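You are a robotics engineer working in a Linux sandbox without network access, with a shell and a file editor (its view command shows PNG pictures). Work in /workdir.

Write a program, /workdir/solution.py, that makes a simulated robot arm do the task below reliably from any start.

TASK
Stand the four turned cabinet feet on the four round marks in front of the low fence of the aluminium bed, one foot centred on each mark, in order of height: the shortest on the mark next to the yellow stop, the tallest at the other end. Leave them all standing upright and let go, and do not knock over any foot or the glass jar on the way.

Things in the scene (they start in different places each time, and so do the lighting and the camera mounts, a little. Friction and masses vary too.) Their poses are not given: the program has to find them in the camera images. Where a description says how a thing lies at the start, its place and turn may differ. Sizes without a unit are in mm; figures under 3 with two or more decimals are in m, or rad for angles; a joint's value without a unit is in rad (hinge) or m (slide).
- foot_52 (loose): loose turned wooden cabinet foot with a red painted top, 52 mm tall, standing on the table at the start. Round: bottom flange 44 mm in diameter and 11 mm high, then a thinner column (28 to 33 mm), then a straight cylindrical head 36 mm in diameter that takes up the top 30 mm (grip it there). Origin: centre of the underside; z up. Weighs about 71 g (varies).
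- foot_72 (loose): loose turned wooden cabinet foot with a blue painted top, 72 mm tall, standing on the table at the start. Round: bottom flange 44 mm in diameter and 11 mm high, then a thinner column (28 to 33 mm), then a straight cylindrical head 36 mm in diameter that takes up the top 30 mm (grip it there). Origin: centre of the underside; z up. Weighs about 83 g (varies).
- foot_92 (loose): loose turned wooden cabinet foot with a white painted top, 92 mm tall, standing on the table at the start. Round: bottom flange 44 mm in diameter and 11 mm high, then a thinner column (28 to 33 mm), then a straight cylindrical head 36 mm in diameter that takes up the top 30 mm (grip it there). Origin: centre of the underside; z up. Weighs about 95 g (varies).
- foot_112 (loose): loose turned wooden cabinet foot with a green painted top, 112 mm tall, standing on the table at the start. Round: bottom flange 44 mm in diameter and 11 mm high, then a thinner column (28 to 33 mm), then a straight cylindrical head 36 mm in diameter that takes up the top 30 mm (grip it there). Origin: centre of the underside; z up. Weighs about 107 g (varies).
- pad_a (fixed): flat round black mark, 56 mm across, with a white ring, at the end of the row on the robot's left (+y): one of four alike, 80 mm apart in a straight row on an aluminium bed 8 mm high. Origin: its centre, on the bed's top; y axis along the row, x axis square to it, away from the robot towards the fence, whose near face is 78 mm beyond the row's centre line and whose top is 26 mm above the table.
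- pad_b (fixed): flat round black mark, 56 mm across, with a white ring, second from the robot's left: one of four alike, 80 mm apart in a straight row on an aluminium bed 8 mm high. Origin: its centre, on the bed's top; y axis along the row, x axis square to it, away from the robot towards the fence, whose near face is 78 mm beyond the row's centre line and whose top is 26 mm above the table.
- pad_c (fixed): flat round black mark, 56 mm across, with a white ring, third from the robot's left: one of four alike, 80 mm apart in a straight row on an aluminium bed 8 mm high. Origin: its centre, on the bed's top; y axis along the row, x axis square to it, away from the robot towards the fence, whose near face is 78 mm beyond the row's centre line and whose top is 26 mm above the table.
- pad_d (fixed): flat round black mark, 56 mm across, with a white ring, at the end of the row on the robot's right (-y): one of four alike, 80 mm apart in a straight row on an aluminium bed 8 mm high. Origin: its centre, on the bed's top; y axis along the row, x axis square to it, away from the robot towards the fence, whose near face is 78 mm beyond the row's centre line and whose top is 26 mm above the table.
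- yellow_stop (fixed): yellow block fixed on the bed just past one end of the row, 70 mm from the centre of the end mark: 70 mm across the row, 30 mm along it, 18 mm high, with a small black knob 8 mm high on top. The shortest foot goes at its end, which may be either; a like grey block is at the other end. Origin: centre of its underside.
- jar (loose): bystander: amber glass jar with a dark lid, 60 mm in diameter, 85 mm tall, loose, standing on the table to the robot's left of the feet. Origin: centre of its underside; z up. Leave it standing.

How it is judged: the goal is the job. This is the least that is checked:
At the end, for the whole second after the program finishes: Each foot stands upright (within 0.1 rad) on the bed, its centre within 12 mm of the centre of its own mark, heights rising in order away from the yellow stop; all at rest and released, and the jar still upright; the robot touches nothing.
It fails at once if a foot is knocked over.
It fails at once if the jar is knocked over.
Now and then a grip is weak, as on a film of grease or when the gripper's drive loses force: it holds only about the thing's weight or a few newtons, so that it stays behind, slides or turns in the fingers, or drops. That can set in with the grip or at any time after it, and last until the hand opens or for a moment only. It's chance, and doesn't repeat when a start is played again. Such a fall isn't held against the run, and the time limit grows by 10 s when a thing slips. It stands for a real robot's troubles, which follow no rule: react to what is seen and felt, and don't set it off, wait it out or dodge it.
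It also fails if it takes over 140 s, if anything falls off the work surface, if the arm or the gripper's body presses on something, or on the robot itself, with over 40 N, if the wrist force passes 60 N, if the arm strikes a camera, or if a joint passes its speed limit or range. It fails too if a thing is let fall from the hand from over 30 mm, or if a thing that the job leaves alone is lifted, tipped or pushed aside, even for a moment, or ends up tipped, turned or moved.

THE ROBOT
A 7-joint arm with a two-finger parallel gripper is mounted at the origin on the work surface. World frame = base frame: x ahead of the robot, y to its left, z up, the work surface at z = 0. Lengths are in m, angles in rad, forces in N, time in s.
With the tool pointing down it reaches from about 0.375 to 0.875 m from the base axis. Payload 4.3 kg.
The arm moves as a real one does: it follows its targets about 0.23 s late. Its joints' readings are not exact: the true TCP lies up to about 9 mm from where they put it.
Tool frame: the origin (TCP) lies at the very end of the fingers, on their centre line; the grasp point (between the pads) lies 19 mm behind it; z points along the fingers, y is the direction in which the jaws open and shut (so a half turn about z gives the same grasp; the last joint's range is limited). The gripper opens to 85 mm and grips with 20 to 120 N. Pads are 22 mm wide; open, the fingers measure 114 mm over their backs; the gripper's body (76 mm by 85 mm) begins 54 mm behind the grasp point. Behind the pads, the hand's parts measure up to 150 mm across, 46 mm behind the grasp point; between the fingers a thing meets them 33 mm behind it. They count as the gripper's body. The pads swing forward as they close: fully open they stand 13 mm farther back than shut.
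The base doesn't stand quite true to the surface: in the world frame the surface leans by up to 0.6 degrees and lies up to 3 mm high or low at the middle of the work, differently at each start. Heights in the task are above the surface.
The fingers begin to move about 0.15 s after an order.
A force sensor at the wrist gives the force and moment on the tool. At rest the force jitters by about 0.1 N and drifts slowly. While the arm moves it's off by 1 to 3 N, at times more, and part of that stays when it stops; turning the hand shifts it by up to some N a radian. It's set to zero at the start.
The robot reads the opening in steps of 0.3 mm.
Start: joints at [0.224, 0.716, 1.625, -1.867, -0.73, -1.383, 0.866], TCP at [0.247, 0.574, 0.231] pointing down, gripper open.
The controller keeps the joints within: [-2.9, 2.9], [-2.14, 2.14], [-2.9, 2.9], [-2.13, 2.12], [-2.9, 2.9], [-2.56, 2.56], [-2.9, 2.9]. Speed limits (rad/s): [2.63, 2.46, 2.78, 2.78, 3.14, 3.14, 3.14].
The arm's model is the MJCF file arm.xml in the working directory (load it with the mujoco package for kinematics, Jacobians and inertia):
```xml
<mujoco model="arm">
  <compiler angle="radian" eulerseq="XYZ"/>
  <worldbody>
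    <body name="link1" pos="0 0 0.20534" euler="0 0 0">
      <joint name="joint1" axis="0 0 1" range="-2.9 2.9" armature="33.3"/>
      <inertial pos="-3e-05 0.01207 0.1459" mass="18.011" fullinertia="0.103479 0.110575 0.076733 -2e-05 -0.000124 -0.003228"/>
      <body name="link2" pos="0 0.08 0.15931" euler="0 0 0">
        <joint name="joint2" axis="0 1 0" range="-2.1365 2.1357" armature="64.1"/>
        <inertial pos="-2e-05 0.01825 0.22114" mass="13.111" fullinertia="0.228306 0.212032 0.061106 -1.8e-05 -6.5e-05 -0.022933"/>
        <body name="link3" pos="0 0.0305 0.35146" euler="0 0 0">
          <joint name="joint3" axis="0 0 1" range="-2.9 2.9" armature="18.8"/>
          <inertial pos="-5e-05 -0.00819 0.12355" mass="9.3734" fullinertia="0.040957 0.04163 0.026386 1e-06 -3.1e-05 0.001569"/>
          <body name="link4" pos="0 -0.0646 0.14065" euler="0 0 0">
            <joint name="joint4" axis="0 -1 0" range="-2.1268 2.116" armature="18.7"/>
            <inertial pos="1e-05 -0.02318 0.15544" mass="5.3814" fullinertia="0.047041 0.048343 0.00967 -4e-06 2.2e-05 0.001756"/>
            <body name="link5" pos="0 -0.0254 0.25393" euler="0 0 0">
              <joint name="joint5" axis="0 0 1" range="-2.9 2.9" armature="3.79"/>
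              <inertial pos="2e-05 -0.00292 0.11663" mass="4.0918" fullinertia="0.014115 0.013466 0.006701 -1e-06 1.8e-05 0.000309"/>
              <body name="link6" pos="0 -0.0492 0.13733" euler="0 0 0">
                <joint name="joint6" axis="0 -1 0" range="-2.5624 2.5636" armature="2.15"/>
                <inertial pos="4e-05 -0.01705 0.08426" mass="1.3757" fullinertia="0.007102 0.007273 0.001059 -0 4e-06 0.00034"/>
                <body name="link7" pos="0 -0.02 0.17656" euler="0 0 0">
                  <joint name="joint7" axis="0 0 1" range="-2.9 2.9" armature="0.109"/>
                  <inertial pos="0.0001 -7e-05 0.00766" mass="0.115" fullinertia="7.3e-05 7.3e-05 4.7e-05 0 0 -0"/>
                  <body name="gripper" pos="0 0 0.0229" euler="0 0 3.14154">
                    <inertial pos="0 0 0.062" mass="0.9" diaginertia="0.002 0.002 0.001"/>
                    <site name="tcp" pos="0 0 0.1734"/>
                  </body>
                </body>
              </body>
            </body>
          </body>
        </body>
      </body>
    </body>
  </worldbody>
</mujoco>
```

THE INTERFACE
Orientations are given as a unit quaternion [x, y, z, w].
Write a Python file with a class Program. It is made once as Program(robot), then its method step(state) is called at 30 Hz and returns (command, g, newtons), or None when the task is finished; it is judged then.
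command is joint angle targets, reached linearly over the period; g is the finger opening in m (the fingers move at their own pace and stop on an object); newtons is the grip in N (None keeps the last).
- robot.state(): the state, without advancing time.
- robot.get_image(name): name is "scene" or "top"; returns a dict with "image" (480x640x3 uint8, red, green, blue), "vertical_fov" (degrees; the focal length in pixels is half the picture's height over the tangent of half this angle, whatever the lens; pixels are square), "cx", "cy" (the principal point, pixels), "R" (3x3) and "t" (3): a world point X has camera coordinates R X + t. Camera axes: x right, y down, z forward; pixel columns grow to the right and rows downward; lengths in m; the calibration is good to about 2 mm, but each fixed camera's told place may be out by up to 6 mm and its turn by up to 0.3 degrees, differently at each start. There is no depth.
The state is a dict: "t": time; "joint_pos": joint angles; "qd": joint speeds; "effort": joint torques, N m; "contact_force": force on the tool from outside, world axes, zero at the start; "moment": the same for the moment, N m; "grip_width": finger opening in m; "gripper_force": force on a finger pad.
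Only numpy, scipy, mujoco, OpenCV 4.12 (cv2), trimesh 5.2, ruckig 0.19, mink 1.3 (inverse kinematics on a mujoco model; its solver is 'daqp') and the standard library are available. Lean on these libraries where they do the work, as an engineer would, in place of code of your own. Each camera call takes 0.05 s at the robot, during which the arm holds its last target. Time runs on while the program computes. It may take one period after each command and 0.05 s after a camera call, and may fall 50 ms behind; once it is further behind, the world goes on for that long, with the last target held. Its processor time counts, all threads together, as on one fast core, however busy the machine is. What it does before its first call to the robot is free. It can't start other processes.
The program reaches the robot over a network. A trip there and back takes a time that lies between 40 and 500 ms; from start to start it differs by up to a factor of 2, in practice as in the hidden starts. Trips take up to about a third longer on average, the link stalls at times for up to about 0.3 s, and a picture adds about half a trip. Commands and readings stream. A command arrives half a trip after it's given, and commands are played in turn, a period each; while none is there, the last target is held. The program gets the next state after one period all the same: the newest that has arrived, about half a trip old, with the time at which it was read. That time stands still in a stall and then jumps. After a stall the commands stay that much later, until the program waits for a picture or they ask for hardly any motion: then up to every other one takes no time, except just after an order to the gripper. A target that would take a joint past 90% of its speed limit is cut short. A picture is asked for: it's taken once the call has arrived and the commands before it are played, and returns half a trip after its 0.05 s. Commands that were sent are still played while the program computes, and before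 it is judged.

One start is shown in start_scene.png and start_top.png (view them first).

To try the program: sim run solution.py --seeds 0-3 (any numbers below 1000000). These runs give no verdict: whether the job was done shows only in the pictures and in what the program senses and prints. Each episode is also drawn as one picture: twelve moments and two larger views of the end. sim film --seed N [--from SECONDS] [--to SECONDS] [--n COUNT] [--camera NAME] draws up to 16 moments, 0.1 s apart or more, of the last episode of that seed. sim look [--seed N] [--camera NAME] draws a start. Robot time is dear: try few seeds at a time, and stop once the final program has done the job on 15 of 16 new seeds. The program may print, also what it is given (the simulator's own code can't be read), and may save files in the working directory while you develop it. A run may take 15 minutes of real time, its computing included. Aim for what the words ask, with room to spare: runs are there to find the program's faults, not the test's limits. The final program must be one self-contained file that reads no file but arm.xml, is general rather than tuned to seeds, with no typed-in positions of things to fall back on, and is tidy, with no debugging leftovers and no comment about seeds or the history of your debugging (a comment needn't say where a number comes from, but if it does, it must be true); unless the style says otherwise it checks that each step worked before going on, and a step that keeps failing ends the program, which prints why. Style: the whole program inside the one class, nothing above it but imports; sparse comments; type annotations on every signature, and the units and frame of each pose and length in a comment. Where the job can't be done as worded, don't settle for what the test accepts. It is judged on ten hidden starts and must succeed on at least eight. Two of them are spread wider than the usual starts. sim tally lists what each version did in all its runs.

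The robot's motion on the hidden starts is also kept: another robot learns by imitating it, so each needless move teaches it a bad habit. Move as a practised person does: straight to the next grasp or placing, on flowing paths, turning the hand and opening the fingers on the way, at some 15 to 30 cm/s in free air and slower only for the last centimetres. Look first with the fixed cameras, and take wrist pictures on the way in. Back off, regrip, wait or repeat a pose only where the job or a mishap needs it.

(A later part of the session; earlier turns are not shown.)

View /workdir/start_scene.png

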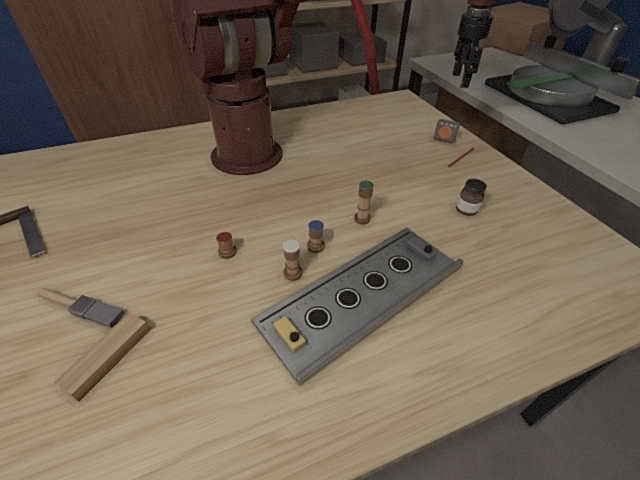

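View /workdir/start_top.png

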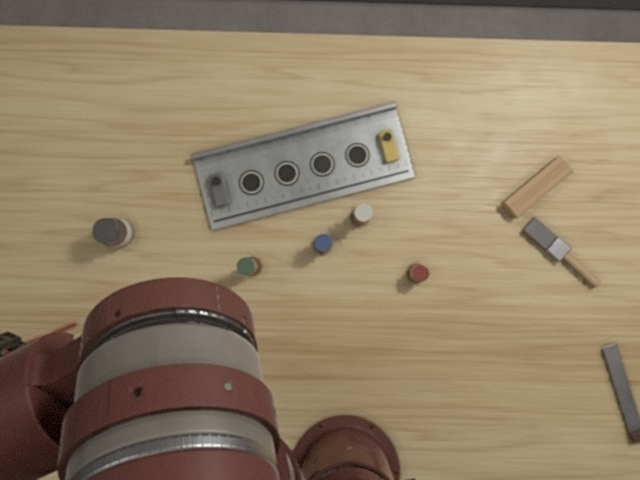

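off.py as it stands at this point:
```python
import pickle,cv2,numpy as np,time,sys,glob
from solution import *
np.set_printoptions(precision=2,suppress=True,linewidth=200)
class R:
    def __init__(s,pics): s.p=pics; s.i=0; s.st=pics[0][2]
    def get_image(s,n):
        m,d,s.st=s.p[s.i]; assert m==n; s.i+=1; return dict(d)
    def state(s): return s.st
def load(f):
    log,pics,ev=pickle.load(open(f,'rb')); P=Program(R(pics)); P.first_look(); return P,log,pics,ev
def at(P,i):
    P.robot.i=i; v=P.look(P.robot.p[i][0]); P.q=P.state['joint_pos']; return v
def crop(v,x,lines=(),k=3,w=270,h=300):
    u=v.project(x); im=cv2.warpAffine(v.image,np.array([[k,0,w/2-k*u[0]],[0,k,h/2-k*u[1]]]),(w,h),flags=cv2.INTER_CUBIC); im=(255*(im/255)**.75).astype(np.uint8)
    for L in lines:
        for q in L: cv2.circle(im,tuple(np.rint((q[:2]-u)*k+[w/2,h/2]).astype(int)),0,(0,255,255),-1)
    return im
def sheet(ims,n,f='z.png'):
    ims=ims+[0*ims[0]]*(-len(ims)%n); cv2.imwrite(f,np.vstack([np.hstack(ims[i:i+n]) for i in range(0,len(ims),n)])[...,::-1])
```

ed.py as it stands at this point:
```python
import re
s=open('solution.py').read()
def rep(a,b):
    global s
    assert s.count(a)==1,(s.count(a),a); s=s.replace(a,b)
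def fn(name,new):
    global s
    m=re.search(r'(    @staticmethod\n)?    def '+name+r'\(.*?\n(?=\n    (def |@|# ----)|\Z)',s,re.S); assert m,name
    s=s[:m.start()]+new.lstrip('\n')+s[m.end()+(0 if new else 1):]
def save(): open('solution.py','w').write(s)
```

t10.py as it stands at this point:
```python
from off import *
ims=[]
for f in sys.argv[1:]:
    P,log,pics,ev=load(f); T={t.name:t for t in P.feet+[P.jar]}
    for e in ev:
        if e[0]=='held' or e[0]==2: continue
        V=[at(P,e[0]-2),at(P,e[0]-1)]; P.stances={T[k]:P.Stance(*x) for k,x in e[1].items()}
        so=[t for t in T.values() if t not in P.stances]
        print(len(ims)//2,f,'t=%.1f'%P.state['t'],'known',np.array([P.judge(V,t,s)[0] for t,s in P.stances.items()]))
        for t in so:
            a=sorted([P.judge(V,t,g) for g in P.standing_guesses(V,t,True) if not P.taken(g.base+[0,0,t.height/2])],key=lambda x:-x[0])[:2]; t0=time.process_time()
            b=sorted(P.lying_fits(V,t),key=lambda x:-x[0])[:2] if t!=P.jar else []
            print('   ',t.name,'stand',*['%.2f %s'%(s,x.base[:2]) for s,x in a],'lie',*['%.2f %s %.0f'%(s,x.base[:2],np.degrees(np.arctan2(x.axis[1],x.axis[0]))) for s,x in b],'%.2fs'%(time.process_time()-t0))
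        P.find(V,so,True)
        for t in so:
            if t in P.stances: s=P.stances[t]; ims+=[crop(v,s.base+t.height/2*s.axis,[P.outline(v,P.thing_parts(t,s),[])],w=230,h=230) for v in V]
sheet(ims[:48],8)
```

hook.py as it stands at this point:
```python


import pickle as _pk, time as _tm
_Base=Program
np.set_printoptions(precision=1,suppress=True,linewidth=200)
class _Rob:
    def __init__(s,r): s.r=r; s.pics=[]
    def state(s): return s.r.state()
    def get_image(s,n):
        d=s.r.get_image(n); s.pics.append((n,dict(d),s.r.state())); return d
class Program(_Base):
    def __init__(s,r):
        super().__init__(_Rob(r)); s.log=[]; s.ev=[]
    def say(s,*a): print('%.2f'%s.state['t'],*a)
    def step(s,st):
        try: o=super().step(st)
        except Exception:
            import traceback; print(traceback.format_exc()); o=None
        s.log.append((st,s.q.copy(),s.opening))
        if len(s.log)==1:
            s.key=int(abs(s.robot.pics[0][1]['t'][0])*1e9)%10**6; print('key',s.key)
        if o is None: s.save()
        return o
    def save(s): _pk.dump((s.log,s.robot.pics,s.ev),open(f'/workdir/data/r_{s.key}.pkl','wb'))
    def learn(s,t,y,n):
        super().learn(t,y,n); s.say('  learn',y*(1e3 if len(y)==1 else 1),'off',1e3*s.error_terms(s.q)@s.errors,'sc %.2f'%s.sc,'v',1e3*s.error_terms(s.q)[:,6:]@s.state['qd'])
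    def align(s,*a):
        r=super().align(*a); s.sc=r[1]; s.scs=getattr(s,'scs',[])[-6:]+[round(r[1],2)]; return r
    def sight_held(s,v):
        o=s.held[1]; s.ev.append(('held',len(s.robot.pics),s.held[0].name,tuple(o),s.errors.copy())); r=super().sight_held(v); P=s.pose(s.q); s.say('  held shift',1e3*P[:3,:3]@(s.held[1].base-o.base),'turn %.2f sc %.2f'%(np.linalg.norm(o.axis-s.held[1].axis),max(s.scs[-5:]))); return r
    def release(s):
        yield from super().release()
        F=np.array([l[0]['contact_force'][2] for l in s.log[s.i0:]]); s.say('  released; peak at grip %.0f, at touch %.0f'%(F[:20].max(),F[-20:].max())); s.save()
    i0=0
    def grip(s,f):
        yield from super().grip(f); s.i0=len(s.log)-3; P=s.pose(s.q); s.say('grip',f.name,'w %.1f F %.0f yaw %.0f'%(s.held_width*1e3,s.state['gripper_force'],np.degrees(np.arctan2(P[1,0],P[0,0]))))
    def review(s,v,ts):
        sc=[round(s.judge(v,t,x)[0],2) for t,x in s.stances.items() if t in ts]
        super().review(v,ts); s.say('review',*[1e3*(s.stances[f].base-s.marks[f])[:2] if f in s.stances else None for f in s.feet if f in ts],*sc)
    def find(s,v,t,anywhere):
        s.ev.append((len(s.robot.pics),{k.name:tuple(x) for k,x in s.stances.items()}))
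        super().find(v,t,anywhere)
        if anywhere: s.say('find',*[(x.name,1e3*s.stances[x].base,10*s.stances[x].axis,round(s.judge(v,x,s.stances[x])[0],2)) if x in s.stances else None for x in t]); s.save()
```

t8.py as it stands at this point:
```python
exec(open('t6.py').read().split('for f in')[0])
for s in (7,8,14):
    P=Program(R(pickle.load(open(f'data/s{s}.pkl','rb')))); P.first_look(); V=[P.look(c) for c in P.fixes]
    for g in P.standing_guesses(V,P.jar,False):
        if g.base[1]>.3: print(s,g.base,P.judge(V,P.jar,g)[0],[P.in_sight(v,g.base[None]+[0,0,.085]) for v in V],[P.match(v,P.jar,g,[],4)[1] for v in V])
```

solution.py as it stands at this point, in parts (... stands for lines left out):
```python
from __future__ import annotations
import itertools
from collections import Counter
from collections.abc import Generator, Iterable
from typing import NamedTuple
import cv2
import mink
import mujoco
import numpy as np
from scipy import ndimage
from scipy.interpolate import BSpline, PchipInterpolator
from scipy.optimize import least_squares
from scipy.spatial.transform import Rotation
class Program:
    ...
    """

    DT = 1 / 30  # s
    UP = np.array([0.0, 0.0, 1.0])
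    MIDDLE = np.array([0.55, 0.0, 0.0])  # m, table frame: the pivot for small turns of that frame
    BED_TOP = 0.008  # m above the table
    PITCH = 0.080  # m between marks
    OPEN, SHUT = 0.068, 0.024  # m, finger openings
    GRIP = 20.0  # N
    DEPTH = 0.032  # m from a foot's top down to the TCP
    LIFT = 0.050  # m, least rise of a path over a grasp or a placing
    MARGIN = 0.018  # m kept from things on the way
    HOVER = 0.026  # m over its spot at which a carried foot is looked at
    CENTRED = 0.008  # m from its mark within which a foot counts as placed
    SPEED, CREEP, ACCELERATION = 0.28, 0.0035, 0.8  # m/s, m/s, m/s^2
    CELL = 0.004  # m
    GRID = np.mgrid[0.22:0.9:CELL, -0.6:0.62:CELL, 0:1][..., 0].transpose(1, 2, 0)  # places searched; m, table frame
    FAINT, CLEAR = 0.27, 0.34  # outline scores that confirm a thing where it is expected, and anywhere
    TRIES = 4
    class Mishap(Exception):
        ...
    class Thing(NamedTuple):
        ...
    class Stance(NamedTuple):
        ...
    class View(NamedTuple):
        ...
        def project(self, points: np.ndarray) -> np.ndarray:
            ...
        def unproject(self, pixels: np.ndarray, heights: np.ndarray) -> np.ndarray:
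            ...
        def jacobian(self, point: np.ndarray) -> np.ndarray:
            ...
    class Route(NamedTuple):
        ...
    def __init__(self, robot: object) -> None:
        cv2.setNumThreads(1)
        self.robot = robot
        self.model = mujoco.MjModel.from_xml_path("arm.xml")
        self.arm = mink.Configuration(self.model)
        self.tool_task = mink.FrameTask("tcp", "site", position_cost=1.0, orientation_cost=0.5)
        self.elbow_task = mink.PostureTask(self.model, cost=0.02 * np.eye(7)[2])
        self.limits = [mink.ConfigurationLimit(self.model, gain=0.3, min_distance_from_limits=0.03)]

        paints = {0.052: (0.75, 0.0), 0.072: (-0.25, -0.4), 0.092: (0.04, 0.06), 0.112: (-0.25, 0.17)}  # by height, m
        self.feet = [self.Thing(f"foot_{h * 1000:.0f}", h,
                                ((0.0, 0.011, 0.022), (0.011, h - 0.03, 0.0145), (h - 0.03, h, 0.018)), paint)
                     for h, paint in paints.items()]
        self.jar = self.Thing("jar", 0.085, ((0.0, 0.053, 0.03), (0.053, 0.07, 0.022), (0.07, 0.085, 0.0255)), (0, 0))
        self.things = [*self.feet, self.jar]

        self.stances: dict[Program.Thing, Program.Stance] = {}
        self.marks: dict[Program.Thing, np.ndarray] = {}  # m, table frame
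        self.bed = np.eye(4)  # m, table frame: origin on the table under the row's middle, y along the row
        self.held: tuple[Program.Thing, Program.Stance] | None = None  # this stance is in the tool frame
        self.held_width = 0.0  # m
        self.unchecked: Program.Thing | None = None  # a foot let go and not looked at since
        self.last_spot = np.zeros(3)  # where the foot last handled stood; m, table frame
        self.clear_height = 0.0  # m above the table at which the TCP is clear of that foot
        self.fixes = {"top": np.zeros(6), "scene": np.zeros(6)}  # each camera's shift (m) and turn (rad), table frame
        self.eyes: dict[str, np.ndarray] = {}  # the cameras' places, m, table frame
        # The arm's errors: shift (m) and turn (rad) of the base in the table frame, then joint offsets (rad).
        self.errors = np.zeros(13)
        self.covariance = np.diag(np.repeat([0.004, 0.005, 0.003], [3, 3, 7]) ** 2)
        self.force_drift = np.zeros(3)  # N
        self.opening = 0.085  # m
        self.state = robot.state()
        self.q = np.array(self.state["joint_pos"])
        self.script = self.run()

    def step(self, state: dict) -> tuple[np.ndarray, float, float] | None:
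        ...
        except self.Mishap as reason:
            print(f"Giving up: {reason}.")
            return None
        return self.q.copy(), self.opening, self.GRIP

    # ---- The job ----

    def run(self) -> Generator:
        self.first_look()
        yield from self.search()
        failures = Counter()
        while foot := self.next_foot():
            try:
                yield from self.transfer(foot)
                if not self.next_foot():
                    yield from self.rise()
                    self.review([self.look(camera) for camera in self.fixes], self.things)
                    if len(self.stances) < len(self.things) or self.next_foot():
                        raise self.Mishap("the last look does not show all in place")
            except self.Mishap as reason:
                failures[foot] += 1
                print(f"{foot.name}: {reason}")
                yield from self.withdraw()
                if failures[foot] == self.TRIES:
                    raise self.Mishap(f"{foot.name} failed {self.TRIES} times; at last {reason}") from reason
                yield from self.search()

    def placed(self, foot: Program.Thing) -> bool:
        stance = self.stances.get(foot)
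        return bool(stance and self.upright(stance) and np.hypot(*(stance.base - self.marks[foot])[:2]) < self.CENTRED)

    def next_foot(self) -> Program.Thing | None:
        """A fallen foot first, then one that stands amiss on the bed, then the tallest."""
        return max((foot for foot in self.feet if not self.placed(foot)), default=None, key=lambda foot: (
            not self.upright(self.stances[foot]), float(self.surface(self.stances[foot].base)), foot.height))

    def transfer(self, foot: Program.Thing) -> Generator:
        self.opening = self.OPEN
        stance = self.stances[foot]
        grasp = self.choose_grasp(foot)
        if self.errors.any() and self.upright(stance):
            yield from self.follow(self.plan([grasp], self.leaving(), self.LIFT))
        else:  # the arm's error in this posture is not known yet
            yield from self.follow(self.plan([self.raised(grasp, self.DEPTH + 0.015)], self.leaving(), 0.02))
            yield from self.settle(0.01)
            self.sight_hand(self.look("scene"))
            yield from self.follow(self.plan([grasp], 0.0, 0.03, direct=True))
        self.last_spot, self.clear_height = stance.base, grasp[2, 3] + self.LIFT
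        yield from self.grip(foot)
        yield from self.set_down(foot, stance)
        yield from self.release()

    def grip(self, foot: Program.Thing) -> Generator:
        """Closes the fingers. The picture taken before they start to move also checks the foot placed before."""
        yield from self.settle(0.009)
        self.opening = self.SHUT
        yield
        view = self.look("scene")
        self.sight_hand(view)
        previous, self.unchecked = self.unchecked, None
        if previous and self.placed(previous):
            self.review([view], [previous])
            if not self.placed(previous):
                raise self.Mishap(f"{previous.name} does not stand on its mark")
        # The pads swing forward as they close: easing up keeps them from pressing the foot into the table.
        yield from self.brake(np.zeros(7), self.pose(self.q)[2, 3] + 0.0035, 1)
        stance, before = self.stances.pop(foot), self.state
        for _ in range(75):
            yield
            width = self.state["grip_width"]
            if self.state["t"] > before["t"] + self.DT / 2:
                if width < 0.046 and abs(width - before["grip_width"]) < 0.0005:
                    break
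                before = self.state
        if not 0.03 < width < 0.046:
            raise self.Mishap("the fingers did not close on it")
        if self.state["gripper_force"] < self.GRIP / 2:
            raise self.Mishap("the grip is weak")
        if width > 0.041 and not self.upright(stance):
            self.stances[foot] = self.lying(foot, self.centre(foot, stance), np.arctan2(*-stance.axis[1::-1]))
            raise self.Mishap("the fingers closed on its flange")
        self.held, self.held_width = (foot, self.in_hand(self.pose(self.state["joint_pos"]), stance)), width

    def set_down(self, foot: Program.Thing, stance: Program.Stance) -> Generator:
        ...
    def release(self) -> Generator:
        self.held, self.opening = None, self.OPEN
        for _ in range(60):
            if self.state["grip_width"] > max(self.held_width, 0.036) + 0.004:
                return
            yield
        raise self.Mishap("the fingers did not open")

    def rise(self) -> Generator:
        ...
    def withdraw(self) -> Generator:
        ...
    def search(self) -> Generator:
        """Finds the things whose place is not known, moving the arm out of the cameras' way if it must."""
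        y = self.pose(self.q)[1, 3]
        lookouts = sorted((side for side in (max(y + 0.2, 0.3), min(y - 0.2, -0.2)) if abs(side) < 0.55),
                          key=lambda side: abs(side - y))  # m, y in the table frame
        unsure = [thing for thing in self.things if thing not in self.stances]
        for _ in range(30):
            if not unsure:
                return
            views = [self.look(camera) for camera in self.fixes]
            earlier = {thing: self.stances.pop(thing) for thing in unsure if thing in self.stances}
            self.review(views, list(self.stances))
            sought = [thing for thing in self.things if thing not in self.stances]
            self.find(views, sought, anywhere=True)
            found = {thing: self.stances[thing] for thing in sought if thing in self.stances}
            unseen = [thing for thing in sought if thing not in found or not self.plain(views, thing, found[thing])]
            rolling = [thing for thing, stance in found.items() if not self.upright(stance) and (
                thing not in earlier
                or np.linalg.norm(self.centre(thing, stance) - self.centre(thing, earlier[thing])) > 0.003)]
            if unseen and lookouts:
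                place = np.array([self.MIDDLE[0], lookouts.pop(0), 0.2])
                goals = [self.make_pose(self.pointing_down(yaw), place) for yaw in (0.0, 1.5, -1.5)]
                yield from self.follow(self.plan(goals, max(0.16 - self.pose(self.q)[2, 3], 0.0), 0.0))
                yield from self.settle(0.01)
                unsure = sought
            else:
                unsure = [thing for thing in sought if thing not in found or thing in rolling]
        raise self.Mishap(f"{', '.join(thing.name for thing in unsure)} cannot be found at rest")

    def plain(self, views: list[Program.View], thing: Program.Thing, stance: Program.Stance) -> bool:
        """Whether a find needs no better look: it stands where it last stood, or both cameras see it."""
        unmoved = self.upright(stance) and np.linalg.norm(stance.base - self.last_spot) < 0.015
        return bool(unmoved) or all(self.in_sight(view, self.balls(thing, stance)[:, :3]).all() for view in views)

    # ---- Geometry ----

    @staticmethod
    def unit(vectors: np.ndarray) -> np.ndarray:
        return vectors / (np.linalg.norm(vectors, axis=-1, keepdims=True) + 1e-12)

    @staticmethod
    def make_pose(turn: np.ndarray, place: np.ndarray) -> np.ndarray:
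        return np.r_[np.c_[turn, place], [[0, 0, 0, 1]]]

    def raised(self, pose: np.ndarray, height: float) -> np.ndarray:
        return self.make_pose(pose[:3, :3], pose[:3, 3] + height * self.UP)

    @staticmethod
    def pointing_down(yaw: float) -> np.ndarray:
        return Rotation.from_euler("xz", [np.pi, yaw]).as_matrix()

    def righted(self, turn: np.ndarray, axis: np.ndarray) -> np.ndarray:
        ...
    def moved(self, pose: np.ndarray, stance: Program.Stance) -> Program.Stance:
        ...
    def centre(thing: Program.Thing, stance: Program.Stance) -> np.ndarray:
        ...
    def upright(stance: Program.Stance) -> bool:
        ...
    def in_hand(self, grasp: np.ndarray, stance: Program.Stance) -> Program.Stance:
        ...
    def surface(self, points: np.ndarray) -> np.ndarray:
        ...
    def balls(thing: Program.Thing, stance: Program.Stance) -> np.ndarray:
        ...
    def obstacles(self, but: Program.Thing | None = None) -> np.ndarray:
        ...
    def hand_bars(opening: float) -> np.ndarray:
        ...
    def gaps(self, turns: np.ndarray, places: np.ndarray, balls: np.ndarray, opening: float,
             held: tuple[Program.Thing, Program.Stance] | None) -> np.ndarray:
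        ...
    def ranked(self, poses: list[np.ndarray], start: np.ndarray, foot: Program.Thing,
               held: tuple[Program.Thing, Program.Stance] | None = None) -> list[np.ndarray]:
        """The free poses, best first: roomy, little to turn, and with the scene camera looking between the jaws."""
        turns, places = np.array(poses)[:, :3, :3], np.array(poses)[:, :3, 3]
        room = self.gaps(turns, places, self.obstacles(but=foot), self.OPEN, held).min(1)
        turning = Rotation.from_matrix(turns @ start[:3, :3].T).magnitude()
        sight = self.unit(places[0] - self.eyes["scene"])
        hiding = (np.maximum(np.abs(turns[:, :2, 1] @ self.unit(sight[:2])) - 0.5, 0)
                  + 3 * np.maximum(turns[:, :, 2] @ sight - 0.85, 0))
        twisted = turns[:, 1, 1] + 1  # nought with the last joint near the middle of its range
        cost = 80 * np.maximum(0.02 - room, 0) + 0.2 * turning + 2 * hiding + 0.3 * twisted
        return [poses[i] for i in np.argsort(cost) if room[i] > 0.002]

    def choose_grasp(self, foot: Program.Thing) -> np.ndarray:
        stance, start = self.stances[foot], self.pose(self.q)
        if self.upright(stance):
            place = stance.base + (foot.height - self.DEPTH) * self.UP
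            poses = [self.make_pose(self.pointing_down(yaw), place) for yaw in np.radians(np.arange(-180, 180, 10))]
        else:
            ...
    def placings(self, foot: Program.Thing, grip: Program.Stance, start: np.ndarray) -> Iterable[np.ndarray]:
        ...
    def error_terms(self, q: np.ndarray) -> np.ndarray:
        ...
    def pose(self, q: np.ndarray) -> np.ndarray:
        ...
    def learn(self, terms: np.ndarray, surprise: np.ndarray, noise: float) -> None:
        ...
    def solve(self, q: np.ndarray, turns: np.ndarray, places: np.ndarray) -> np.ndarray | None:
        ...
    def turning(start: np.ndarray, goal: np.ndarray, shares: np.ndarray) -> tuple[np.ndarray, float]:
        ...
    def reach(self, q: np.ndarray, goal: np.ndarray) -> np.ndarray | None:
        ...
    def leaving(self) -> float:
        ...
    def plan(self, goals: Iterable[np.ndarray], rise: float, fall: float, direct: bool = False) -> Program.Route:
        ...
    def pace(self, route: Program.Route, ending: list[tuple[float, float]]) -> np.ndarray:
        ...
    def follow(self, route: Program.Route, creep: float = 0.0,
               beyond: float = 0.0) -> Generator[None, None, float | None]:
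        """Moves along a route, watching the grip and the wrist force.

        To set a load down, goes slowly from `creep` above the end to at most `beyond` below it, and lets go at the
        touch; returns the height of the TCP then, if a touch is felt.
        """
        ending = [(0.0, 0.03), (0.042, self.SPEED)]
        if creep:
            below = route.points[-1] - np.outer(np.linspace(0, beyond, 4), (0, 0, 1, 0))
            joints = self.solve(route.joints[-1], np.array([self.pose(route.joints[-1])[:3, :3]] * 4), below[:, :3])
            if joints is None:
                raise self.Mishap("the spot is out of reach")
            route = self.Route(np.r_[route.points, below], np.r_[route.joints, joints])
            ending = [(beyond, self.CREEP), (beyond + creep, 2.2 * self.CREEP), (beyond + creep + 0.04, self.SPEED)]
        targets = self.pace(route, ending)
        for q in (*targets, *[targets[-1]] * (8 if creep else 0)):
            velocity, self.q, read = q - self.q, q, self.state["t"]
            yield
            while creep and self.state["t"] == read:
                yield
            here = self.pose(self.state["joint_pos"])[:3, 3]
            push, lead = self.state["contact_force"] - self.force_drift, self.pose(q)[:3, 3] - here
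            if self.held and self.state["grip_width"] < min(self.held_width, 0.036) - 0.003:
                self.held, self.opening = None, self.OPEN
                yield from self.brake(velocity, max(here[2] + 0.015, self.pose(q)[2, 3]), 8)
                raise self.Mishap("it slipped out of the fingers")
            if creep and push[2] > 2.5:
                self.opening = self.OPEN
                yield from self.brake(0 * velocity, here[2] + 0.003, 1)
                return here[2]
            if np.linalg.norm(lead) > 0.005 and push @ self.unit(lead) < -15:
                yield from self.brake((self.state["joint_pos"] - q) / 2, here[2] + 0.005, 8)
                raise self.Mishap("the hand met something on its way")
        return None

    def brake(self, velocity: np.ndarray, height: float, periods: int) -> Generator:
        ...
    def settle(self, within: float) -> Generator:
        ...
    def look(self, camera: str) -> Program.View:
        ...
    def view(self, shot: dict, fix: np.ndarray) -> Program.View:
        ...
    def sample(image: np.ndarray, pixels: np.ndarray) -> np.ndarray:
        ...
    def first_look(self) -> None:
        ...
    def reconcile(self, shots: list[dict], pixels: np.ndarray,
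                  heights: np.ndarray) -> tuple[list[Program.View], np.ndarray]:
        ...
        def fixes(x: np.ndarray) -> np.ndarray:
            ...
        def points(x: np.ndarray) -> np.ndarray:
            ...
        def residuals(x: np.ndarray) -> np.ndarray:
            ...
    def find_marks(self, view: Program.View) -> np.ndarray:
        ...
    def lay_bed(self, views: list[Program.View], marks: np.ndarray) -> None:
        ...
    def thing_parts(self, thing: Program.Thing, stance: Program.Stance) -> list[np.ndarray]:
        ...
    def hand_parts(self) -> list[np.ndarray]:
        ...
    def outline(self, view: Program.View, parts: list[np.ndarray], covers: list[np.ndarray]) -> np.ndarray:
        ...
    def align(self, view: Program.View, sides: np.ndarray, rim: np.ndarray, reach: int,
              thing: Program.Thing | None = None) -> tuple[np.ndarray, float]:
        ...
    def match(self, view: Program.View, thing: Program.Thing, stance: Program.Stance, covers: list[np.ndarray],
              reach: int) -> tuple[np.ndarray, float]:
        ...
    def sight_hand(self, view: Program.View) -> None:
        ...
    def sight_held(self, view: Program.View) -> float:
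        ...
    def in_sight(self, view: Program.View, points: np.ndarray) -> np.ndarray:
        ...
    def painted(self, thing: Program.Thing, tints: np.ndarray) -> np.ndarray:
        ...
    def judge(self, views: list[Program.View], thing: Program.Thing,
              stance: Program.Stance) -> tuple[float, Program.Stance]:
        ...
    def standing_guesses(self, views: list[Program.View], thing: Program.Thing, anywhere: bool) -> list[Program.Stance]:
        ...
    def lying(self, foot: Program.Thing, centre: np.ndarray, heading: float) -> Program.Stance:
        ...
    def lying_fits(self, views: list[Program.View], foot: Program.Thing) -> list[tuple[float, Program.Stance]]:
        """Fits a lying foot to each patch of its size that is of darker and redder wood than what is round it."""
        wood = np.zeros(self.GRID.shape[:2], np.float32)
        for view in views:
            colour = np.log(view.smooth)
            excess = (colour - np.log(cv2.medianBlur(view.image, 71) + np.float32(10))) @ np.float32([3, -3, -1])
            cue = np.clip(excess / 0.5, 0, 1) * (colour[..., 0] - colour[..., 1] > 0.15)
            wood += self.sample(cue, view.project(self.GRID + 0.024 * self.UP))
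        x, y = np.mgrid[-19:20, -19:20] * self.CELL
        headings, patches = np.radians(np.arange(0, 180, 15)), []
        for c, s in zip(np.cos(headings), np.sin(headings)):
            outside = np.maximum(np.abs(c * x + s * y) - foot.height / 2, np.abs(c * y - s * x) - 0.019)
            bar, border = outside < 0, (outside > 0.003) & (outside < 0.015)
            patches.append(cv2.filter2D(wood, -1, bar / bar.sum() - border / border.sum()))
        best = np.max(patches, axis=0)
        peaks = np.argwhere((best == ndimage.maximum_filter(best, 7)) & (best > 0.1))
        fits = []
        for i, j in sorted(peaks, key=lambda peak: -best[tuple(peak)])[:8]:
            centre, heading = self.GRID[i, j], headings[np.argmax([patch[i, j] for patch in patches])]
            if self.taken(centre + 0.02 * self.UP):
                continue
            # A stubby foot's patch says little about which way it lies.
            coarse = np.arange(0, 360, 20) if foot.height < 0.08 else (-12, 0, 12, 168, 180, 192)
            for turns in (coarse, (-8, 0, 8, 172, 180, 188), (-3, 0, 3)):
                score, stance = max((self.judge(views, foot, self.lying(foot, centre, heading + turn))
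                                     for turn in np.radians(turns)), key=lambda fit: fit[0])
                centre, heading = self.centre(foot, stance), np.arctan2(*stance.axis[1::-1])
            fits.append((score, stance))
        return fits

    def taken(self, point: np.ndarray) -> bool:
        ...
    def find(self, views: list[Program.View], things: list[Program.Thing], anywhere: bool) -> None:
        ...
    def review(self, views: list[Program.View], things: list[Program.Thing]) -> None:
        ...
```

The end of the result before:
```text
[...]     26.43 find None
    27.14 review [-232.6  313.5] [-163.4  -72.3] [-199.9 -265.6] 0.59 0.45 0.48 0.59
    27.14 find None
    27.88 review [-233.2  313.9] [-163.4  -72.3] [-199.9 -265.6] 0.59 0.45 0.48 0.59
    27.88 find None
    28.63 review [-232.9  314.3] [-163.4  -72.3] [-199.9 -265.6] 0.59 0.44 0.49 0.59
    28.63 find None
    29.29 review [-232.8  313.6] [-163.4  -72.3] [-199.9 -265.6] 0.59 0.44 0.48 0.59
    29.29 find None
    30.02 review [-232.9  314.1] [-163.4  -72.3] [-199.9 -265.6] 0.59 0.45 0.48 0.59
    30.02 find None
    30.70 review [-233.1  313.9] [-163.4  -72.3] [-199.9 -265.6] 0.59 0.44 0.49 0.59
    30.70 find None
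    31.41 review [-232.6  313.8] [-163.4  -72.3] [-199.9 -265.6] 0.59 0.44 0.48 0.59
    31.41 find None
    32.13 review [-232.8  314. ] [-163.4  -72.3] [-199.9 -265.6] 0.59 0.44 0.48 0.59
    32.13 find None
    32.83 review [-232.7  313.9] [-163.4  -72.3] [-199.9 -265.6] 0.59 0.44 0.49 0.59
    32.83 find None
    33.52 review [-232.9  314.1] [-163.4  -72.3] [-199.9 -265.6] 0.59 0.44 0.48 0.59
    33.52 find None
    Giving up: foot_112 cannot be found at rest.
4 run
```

```bash
cd /workdir; grep -E '^seed [0-9]+:|key ' out.txt | cut -c1-30; ls -t data | head -5; python - <<'E'
h=open('hook.py').read()
h=h.replace('''        if len(s.log)==1:
            s.key=int(abs(s.robot.pics[0][1]['t'][0])*1e9)%10**6; print('key',s.key)
''',"        if len(s.log)==1: print('key',s.key)\n").replace("    def save(s)","    key=property(lambda s:int(abs(s.robot.pics[0][1]['t'][0])*1e9)%10**6)\n    def save(s)")
open('hook.py','w').write(h)
import re,os,shutil
for m in re.finditer(r'seed (\d+): .*\n.*\n.*\n +key (\d+)',open('out.txt').read()):
    f=f'data/r_{m[2]}.pkl'; shutil.copy(f if os.path.exists(f) else f'data/run{m[1]}.pkl',f'keep/c{m[1]}.pkl')
from off import *
ims=[]
for s,i in ((6,-2),(8,-5),(9,-2)):
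    P,log,pics,ev=load(f'keep/c{s}.pkl'); ims+=[pics[i][1]['image'],pics[i+1][1]['image']]
sheet(ims[::2]+ims[1::2],3)
E
```

View /workdir/z.png

```text
seed 6: ran (30.96 s, 2.02 s o
    key 366526
seed 7: ran (2.55 s, 0.58 s of
    key 414165
seed 8: ran (44.93 s, 2.48 s o
    key 331668
seed 9: ran (35.31 s, 13.46 s 
    key 545116
run9.pkl
run8.pkl
run6.pkl
run7.pkl
run2.pkl
```

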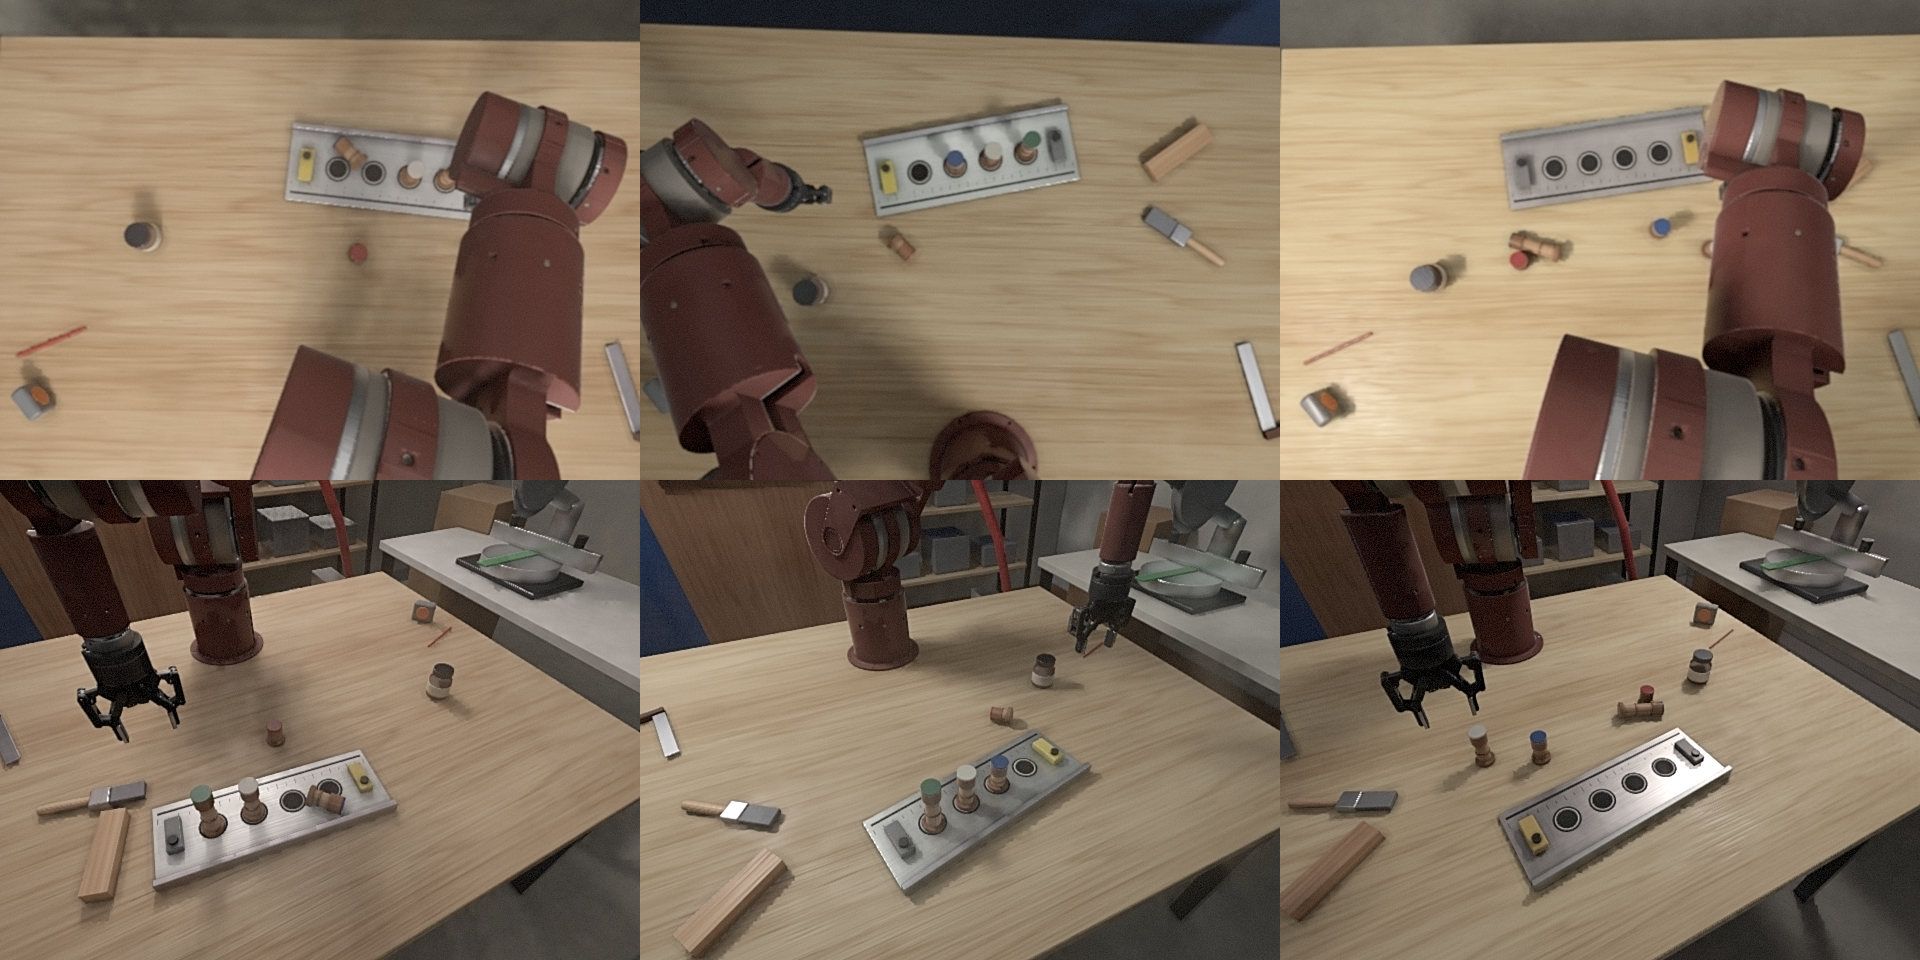

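```bash
cd /workdir; grep -A9 -E 'key (366526|331668)' out.txt; python - <<'E'
from ed import *
fn('run','''
    def run(self) -> Generator:
        self.first_look()
        yield from self.search()
        tries, trouble = Counter(), "it did not end up on its mark"
        while not all(map(self.placed, self.feet)):
            foot, grasp, goals = self.choose()
            tries[foot] += 1
            if tries[foot] > self.TRIES:
                raise self.Mishap(f"{foot.name} failed {self.TRIES} times; last {trouble}")
            try:
                yield from self.transfer(foot, grasp, goals)
                if all(map(self.placed, self.feet)):
                    yield from self.rise()
                    self.review([self.look(camera) for camera in self.fixes], self.things)
            except self.Mishap as reason:
                trouble = str(reason)
                print(f"{foot.name}: {trouble}")
                yield from self.withdraw()
            yield from self.search()
''')
fn('next_foot','')
rep('''    def transfer(self, foot: Program.Thing) -> Generator:
        self.opening = self.OPEN
        stance = self.stances[foot]
        grasp = self.choose_grasp(foot)
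''','''    def transfer(self, foot: Program.Thing, grasp: np.ndarray, goals: Iterable[np.ndarray]) -> Generator:
        self.opening, stance = self.spread, self.stances[foot]
''')
rep("self.set_down(foot, stance)","self.set_down(foot, stance, goals)")
fn('set_down','''
    def set_down(self, foot: Program.Thing, stance: Program.Stance, goals: Iterable[np.ndarray]) -> Generator:
        """Carries the foot from its stance to over a goal, looks how it hangs, and lowers it until it touches."""
        grasp_joints = self.state["joint_pos"]
        route = self.plan((self.raised(goal, self.HOVER) for goal in goals), self.LIFT, self.LIFT - self.HOVER)
        goal = self.raised(self.pose(route.joints[-1]), -self.HOVER)
        target = self.moved(goal, self.in_hand(grasp, stance))
        yield from self.follow(route)
        yield from self.settle(0.01)

        view = self.look("scene")
        self.sight_hand(view)
        self.held = foot, self.in_hand(self.pose(grasp_joints), stance)  # anew, with the arm's error better known
        slid = self.sight_held(view)
        base, axis = self.held[1]  # tool frame
        turn = self.aimed(goal[:3, :3], axis, target.axis)
        route = self.plan([self.make_pose(turn, target.base - turn @ base)], 0.0, 0.015, direct=True)
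        terms = (self.error_terms(route.joints[-1]) - self.error_terms(grasp_joints))[2:]
        doubt = 0.0005 + 1.5 * np.sqrt(terms @ self.covariance @ terms.T).item()  # m, in the height of the touch
        plain = self.upright(stance) and not slid
        touch = yield from self.follow(route, creep=doubt + (0 if plain else 0.004), beyond=doubt + slid + 0.008)
        if plain and touch is not None and abs(route.points[-1, 2] - touch) < doubt + 0.004:
            self.learn(terms, route.points[-1, 2:3] - touch, 0.0015)
        if self.upright(target):
            self.stances[foot] = target
        self.unchecked, self.last_spot, self.clear_height = foot, target.base, route.points[-1, 2] + self.LIFT
'''.replace("stance: Program.Stance, goals","stance: Program.Stance, grasp: np.ndarray,\n                 goals").replace("plain","usual"))
rep("self.set_down(foot, stance, goals)","self.set_down(foot, stance, grasp, goals)")
fn('righted','''
    @staticmethod
    def aimed(turn: np.ndarray, axis: np.ndarray, direction: np.ndarray) -> np.ndarray:
        """The hand's orientation nearest to `turn` in which `axis` (tool frame) points along `direction`."""
        return Rotation.align_vectors(direction, turn @ axis)[0].as_matrix() @ turn
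''')
rep("self.held, self.opening = None, self.OPEN\n        for","self.held, self.opening = None, self.spread\n        for")
rep("self.held, self.opening = None, self.OPEN","self.held, self.opening = None, self.spread")
rep("                self.opening = self.OPEN\n","                self.opening = self.spread\n")
rep("self.obstacles(but=foot), self.OPEN","self.obstacles(but=foot), self.spread")
rep("OPEN, SHUT = 0.068, 0.024","OPEN, NARROW, SHUT = 0.068, 0.052, 0.022")
rep("        self.opening = 0.085  # m\n","        self.opening = 0.085  # m, as ordered\n        self.spread = self.OPEN  # m, the opening chosen for coming to the present foot and leaving it\n")
rep("not 0.03 < width","not 0.026 < width")
rep("TRIES = 4","TRIES = 5")
fn('choose_grasp','''
    def choose(self) -> tuple[Program.Thing, np.ndarray, Iterable[np.ndarray]]:
        """The next foot, the pose to grasp it in, and the poses to set it down in, best first.

        A fallen foot goes first, then one that stands amiss on the bed, then the tallest. If none can be stood on its
        mark, one is stood on a free spot or, failing that, laid there so that it can be stood up.
        """
        astray = sorted((foot for foot in self.feet if not self.placed(foot)), key=lambda foot: (
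            self.upright(self.stances[foot]), -self.surface(self.stances[foot].base), -foot.height))
        fallen = [foot for foot in astray if not self.upright(self.stances[foot])]
        standing = astray[len(fallen):]
        for foot, aim in (*itertools.product(fallen, ("mark", "spot", "lay")),
                          *((foot, aim) for aim in ("mark", "spot") for foot in standing)):
            for self.spread in (self.OPEN, self.NARROW):
                for grasp in self.ranked(self.grasps(foot, aim), self.pose(self.q), foot):
                    if (q := self.reach(self.q, grasp)) is not None:
                        goals = self.placings(foot, aim, grasp, self.in_hand(grasp, self.stances[foot]), q)
                        if (best := next(goals, None)) is not None:
                            return foot, grasp, itertools.chain([best], goals)
        raise self.Mishap(f"no grasp on {astray[0].name} is free and within reach")

    def grasps(self, foot: Program.Thing, aim: str) -> list[np.ndarray]:
        base, axis = stance = self.stances[foot]
        if self.upright(stance):
            place = base + (foot.height - self.DEPTH) * self.UP
            return [self.make_pose(self.pointing_down(yaw), place) for yaw in np.radians(np.arange(-180, 180, 10))]
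        # With the hand leaning over the head's end, a quarter turn about the jaws stands the foot up.
        head, middle = foot.height - 0.014, max(foot.height / 2, 0.033)  # m along the foot
        holds = itertools.product((head, middle), (0, -20, 20)) if aim == "lay" else ((head, a) for a in (25, 40, 55))
        jaws, poses = self.unit(np.cross(self.UP, axis)), []
        for (along, degrees), side in itertools.product(holds, (jaws, -jaws)):
            fingers = Rotation.from_rotvec(degrees * jaws, degrees=True).apply(-self.UP)
            turn = np.c_[np.cross(side, fingers), side, fingers]
            poses.append(self.make_pose(turn, base + along * axis + 0.008 * fingers))
        return poses
''')
fn('placings','''
    def placings(self, foot: Program.Thing, aim: str, grasp: np.ndarray, grip: Program.Stance,
                 q: np.ndarray) -> Generator[np.ndarray, None, None]:
        """Poses, within reach from joints `q`, that set down a foot held as `grip` (tool frame)."""
        spots = [self.marks[foot]]
        if aim != "mark":
            row = np.linspace((-0.16, -0.3, 0), (-0.16, 0.3, 0), 13) @ self.bed[:3, :3].T + self.bed[:3, 3]
            room = np.linalg.norm(row[:, None] - self.obstacles(but=foot)[:, :3], axis=2).min(1)
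            spots = row[np.argsort(0.2 * np.abs(row[:, 1] - 0.05) - np.minimum(room, 0.14))[:2]]
        targets = [self.Stance(spot, self.UP) for spot in spots]
        if aim == "lay":
            targets = [self.lying(foot, spot, heading) for spot in spots for heading in (1.7, -1.7)]
        spins = Rotation.from_rotvec(np.outer([0] if aim == "lay" else np.arange(0, 360, 10), self.UP), degrees=True)
        for base, axis in targets:
            facing = np.arctan2(*axis[1::-1]) - np.arctan2(*(grasp[:3, :3] @ grip.axis)[1::-1]) if aim == "lay" else 0.0
            turn = self.aimed(Rotation.from_rotvec(facing * self.UP).as_matrix() @ grasp[:3, :3], grip.axis, axis)
            poses = [self.make_pose(spun, base - spun @ grip.base) for spun in spins.as_matrix() @ turn]
            for pose in self.ranked(poses, grasp, foot, (foot, grip)):
                if self.reach(q, self.raised(pose, -0.02)) is not None:
                    yield pose
''')
rep('''            wood += self.sample''','''            for item in self.stances.items():
                cv2.fillConvexPoly(cue, cv2.convexHull(np.int32(view.project(np.concatenate(self.thing_parts(*item))))), 0)
            wood += self.sample''')
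rep('''            if self.taken(centre + 0.02 * self.UP):
                continue
''','')
rep("(-12, 0, 12, 168, 180, 192)","(-24, -12, 0, 12, 24, 168, 180, 192)")
rep("for _ in range(30):\n            if not unsure","for _ in range(20):\n            if not unsure")
save()
E
cat > mc.py <<'E'
from off import *
from collections import Counter
rng=np.random.default_rng(int(sys.argv[1])); C=Counter(); worst=0
class R0:
    def __init__(s,d): s.d=d
    def get_image(s,n): return dict(s.d[n])
    def state(s): return s.d['st']
for it in range(int(sys.argv[2])):
    s=rng.integers(16); P=Program(R0(pickle.load(open(f'data/s{s}.pkl','rb')))); P.first_look(); k=rng.integers(4); f=P.feet[k]
    for g in P.feet[k+1:]: P.stances[g]=P.Stance(P.marks[g],P.UP)
    a=P.stances.pop(f).base
    while 1:
        st=P.lying(f,a+(P.marks[f]-a)*rng.random()+rng.normal(0,.04,3),rng.random()*6.28); B=P.balls(f,st); O=P.obstacles()
        if (np.linalg.norm(B[:,None,:3]-O[:,:3],axis=2)-.02-O[:,3]).min()>0 and ((B[:,:3]-P.bed[:3,3])@P.bed[:3,0]).max()<.08: break
    P.stances[f]=st; P.q=P.plan([P.make_pose(P.pointing_down(0),np.array([.55,rng.choice([-.2,.3]),.2]))],0,0).joints[-1]; seq=[]; T=0
    try:
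        while not all(map(P.placed,P.feet)):
            ph='choose'; t=time.process_time(); ft,g,goals=P.choose(); P.opening=P.spread; stc=P.stances[ft]
            def go(r):
                global T
                T+=len(P.pace(r,[(0,.03),(.04,.28)]))/30; P.q=r.joints[-1]
                if np.abs(np.diff(r.joints,axis=0)).max()>.35: C['jump']+=1
            ph='approach'
            if P.upright(stc): go(P.plan([g],P.leaving(),.05))
            else: go(P.plan([P.raised(g,.047)],P.leaving(),.02)); go(P.plan([g],0,.03,True))
            P.held=ft,P.in_hand(g,P.stances.pop(ft)); P.opening=.02; ph='carry'
            go(P.plan((P.raised(x,.026) for x in goals),.05,.024)); goal=P.raised(P.pose(P.q),-.026); ph='lower'; P.plan([P.raised(goal,-.015)],0,.015,True); go(P.plan([goal],0,.015,True))
            P.stances[ft]=P.moved(goal,P.held[1]); P.held=None; P.clear_height=goal[2,3]+.05; worst=max(worst,time.process_time()-t)
            if ft==f or not P.placed(ft): seq.append('M' if P.placed(ft) else 'S' if P.upright(P.stances[ft]) else 'L')
            if len(seq)>5: raise P.Mishap('loop')
        C[''.join(seq)]+=1
    except P.Mishap as e: C['fail '+ph]+=1; print(s,f.name,ft.name,st.base,st.axis,seq,ph,e,P.q)
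print(C,worst)
E
export OMP_NUM_THREADS=1; for i in 1 2 3; do python mc.py $i 30 > mc$i.txt 2>&1 & done; python t10.py keep/c[689].pkl | head -18; wait; cat mc?.txt;  python - <<'E'
exec(open('t6.py').read().split('for f in')[0])
P=Program(R(pickle.load(open(f'data/s7.pkl','rb')))); P.first_look(); V=[P.look(c) for c in P.fixes]
print([(g.base[:2],round(P.judge(V,P.jar,g)[0],2)) for g in P.standing_guesses(V,P.jar,False) if g.base[1]>.2])
E
```

```text
    key 366526
    3.92   learn [2.2 0. ] off [2.4 4.1 0.2] sc 0.68 v [-9.8 -8.2 -7.7]
    4.94   learn [-0.2  0.2] off [2.5 3.7 0. ] sc 0.68 v [ 9.6  3.1 -0.9]
    5.24 grip foot_112 w 35.2 F 23 yaw -0
    8.09   learn [-1.8  1. ] off [4.6 0.4 1.9] sc 0.61 v [  1.1  -4.3 -11.8]
    8.09   held shift [-1.7 -0.  -0. ] turn 0.00 sc 0.56
    10.87   learn [4.] off [6.5 0.4 4.2] sc 0.15 v [ 0.5  0.6 -1.1]
    11.17   released; peak at grip 2, at touch 10
    14.87 review [6.  0.4] 0.45
    15.00 grip foot_92 w 35.6 F 21 yaw -20
--
    key 331668
    5.22   learn [-1.5  0.2] off [ 0.4 -2.5  0.4] sc 0.60 v [ 0.4 -7.9 -5.6]
    6.16   learn [0.  0.2] off [ 0.7 -2.5  0.4] sc 0.62 v [ 8.5 -6.1 -8.8]
    6.50 grip foot_112 w 35.6 F 22 yaw 30
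    9.13   held shift [-3.4  4.5 -0. ] turn 0.00 sc 0.53
    11.70   learn [2.5] off [ 0.6 -2.3  1.7] sc 0.21 v [ 2.3 -0.7 -1.3]
    11.93   released; peak at grip 0, at touch 9
    15.18   learn [ 3.5 -0.8] off [6.7 3.3 5.7] sc 0.55 v [ 3.9 13.9 -0.2]
    15.18 review [5.4 1.4] 0.45
    15.47 grip foot_92 w 35.2 F 21 yaw -10
0 keep/c6.pkl t=25.6 known [0.   0.48 0.54 0.44]
    foot_72 stand 0.21 [0.65 0.09] 0.18 [ 0.63 -0.19] lie 0.44 [ 0.66 -0.02] 45 0.23 [ 0.74 -0.25] -98 0.74s
1 keep/c6.pkl t=28.9 known [0.45 0.48 0.4  0.51]
    foot_72 stand 0.23 [ 0.22 -0.4 ] 0.20 [ 0.31 -0.2 ] lie 0.59 [ 0.66 -0.02] 45 0.20 [ 0.49 -0.5 ] 99 0.70s
2 keep/c8.pkl t=31.5 known [0.   0.56 0.53 0.56]
    foot_52 stand 0.22 [0.25 0.49] 0.19 [0.24 0.5 ] lie 0.44 [0.51 0.19] -145 0.28 [ 0.69 -0.33] -65 0.70s
3 keep/c8.pkl t=34.4 known [0.47 0.55 0.53 0.56]
    foot_52 stand 0.09 [ 0.71 -0.01] 0.08 [ 0.73 -0.08] lie 0.43 [0.49 0.21] -132 0.28 [0.29 0.58] 82 0.62s
4 keep/c8.pkl t=35.3 known [0.47 0.55 0.53 0.55]
    foot_52 stand 0.08 [ 0.73 -0.08] lie 0.43 [0.49 0.21] -132 0.27 [ 0.69 -0.33] -62 0.62s
5 keep/c9.pkl t=7.9 known [0.59 0.33 0.53 0.51]
    foot_112 stand 0.33 [ 0.71 -0.13] 0.29 [0.5  0.23] lie 0.38 [0.51 0.15] 75 0.22 [ 0.46 -0.46] -113 0.51s
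6 keep/c9.pkl t=10.2 known [0.58 0.43 0.53 0.57]
    foot_112 stand 0.27 [ 0.68 -0.14] 0.21 [ 0.74 -0.13] lie 0.34 [0.47 0.16] 63 0.22 [ 0.46 -0.46] -113 0.53s
6 keep/c9.pkl t=13.9 known [0.59 0.44 0.49 0.59]
    foot_112 stand 0.27 [ 0.71 -0.13] 0.25 [ 0.21 -0.32] lie 0.33 [0.47 0.16] 63 0.31 [ 0.23 -0.15] -159 0.41s
6 keep/c9.pkl t=14.6 known [0.59 0.44 0.48 0.59]
    foot_112 stand 0.31 [ 0.71 -0.13] 0.25 [ 0.21 -0.32] lie 0.33 [0.47 0.16] 63 0.31 [ 0.23 -0.15] -159 0.42s
1 foot_112 foot_92 [ 0.57 -0.06  0.02] [0.53 0.85 0.04] ['M'] approach there is no clear way within reach [ 0.53  0.88 -0.36 -2.03  0.35  0.48  0.23]
9 foot_112 foot_112 [0.58 0.1  0.02] [0.6  0.8  0.04] [] lower there is no clear way within reach [ 0.45  0.89  0.33 -2.08 -1.76 -1.3   2.87]
8 foot_112 foot_112 [ 0.59 -0.23  0.02] [0.36 0.93 0.04] ['L', 'L', 'L', 'L', 'L', 'L'] lower loop [ 0.58  0.74  0.   -1.91 -0.   -0.49 -1.12]
1 foot_92 foot_72 [0.44 0.07 0.02] [ 0.92  0.38 -0.04] ['M'] approach there is no clear way within reach [ 0.89  1.11 -0.56 -1.91  0.7   0.42  0.33]
8 foot_72 foot_52 [0.6  0.03 0.03] [ 0.05 -1.   -0.06] [] choose no grasp on foot_72 is free and within reach [ 0.31  0.88 -0.   -1.48  0.   -0.78  0.84]
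1 foot_112 foot_52 [ 0.48 -0.09  0.02] [ 0.98  0.21 -0.04] ['M'] choose no grasp on foot_92 is free and within reach [ 0.08  0.91  0.27 -1.38  2.87  0.89 -2.02]
Counter({'M': 17, 'jump': 8, 'LM': 7, 'fail approach': 2, 'fail lower': 2, 'fail choose': 2}) 0.6461608260000009
13 foot_92 foot_72 [0.5  0.12 0.02] [0.74 0.67 0.04] ['M'] approach there is no clear way within reach [ 0.51  1.12 -0.34 -2.09  0.48  0.96  0.33]
0 foot_112 foot_112 [ 0.65 -0.22  0.03] [-0.6   0.79 -0.11] ['L', 'L', 'L', 'L', 'L', 'L'] lower loop [-0.24  0.77  0.   -1.84 -0.   -0.54  1.2 ]
Counter({'M': 23, 'jump': 6, 'LM': 5, 'fail approach': 1, 'fail lower': 1}) 0.141286888
6 foot_72 foot_52 [ 0.51 -0.11  0.02] [ 0.94 -0.33  0.06] ['L', 'M'] approach there is no clear way within reach [ 0.61  1.15 -0.25 -1.83  1.33  0.93 -0.11]
2 foot_72 foot_52 [0.41 0.2  0.02] [ 0.7   0.71 -0.06] ['M'] approach there is no clear way within reach [ 0.98  1.37 -0.58 -1.92  1.23  0.66  0.3 ]
15 foot_92 foot_92 [0.51 0.22 0.02] [ 0.21 -0.98 -0.04] ['M'] choose no grasp on foot_52 is free and within reach [ 1.04  1.41 -0.64 -2.07  1.14  0.61  0.53]
10 foot_52 foot_52 [ 0.62 -0.05  0.03] [-0.2  -0.98 -0.08] [] choose no grasp on foot_52 is free and within reach [ 0.41  0.56  0.25 -1.56 -0.15 -1.04  0.7 ]
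Counter({'M': 22, 'jump': 7, 'LM': 4, 'fail approach': 2, 'fail choose': 2}) 0.11648348899999927
[(array([0.43, 0.32]), np.float64(0.33)), (array([0.53, 0.35]), np.float64(0.04)), (array([0.22, 0.55]), np.float64(0.12))]
```

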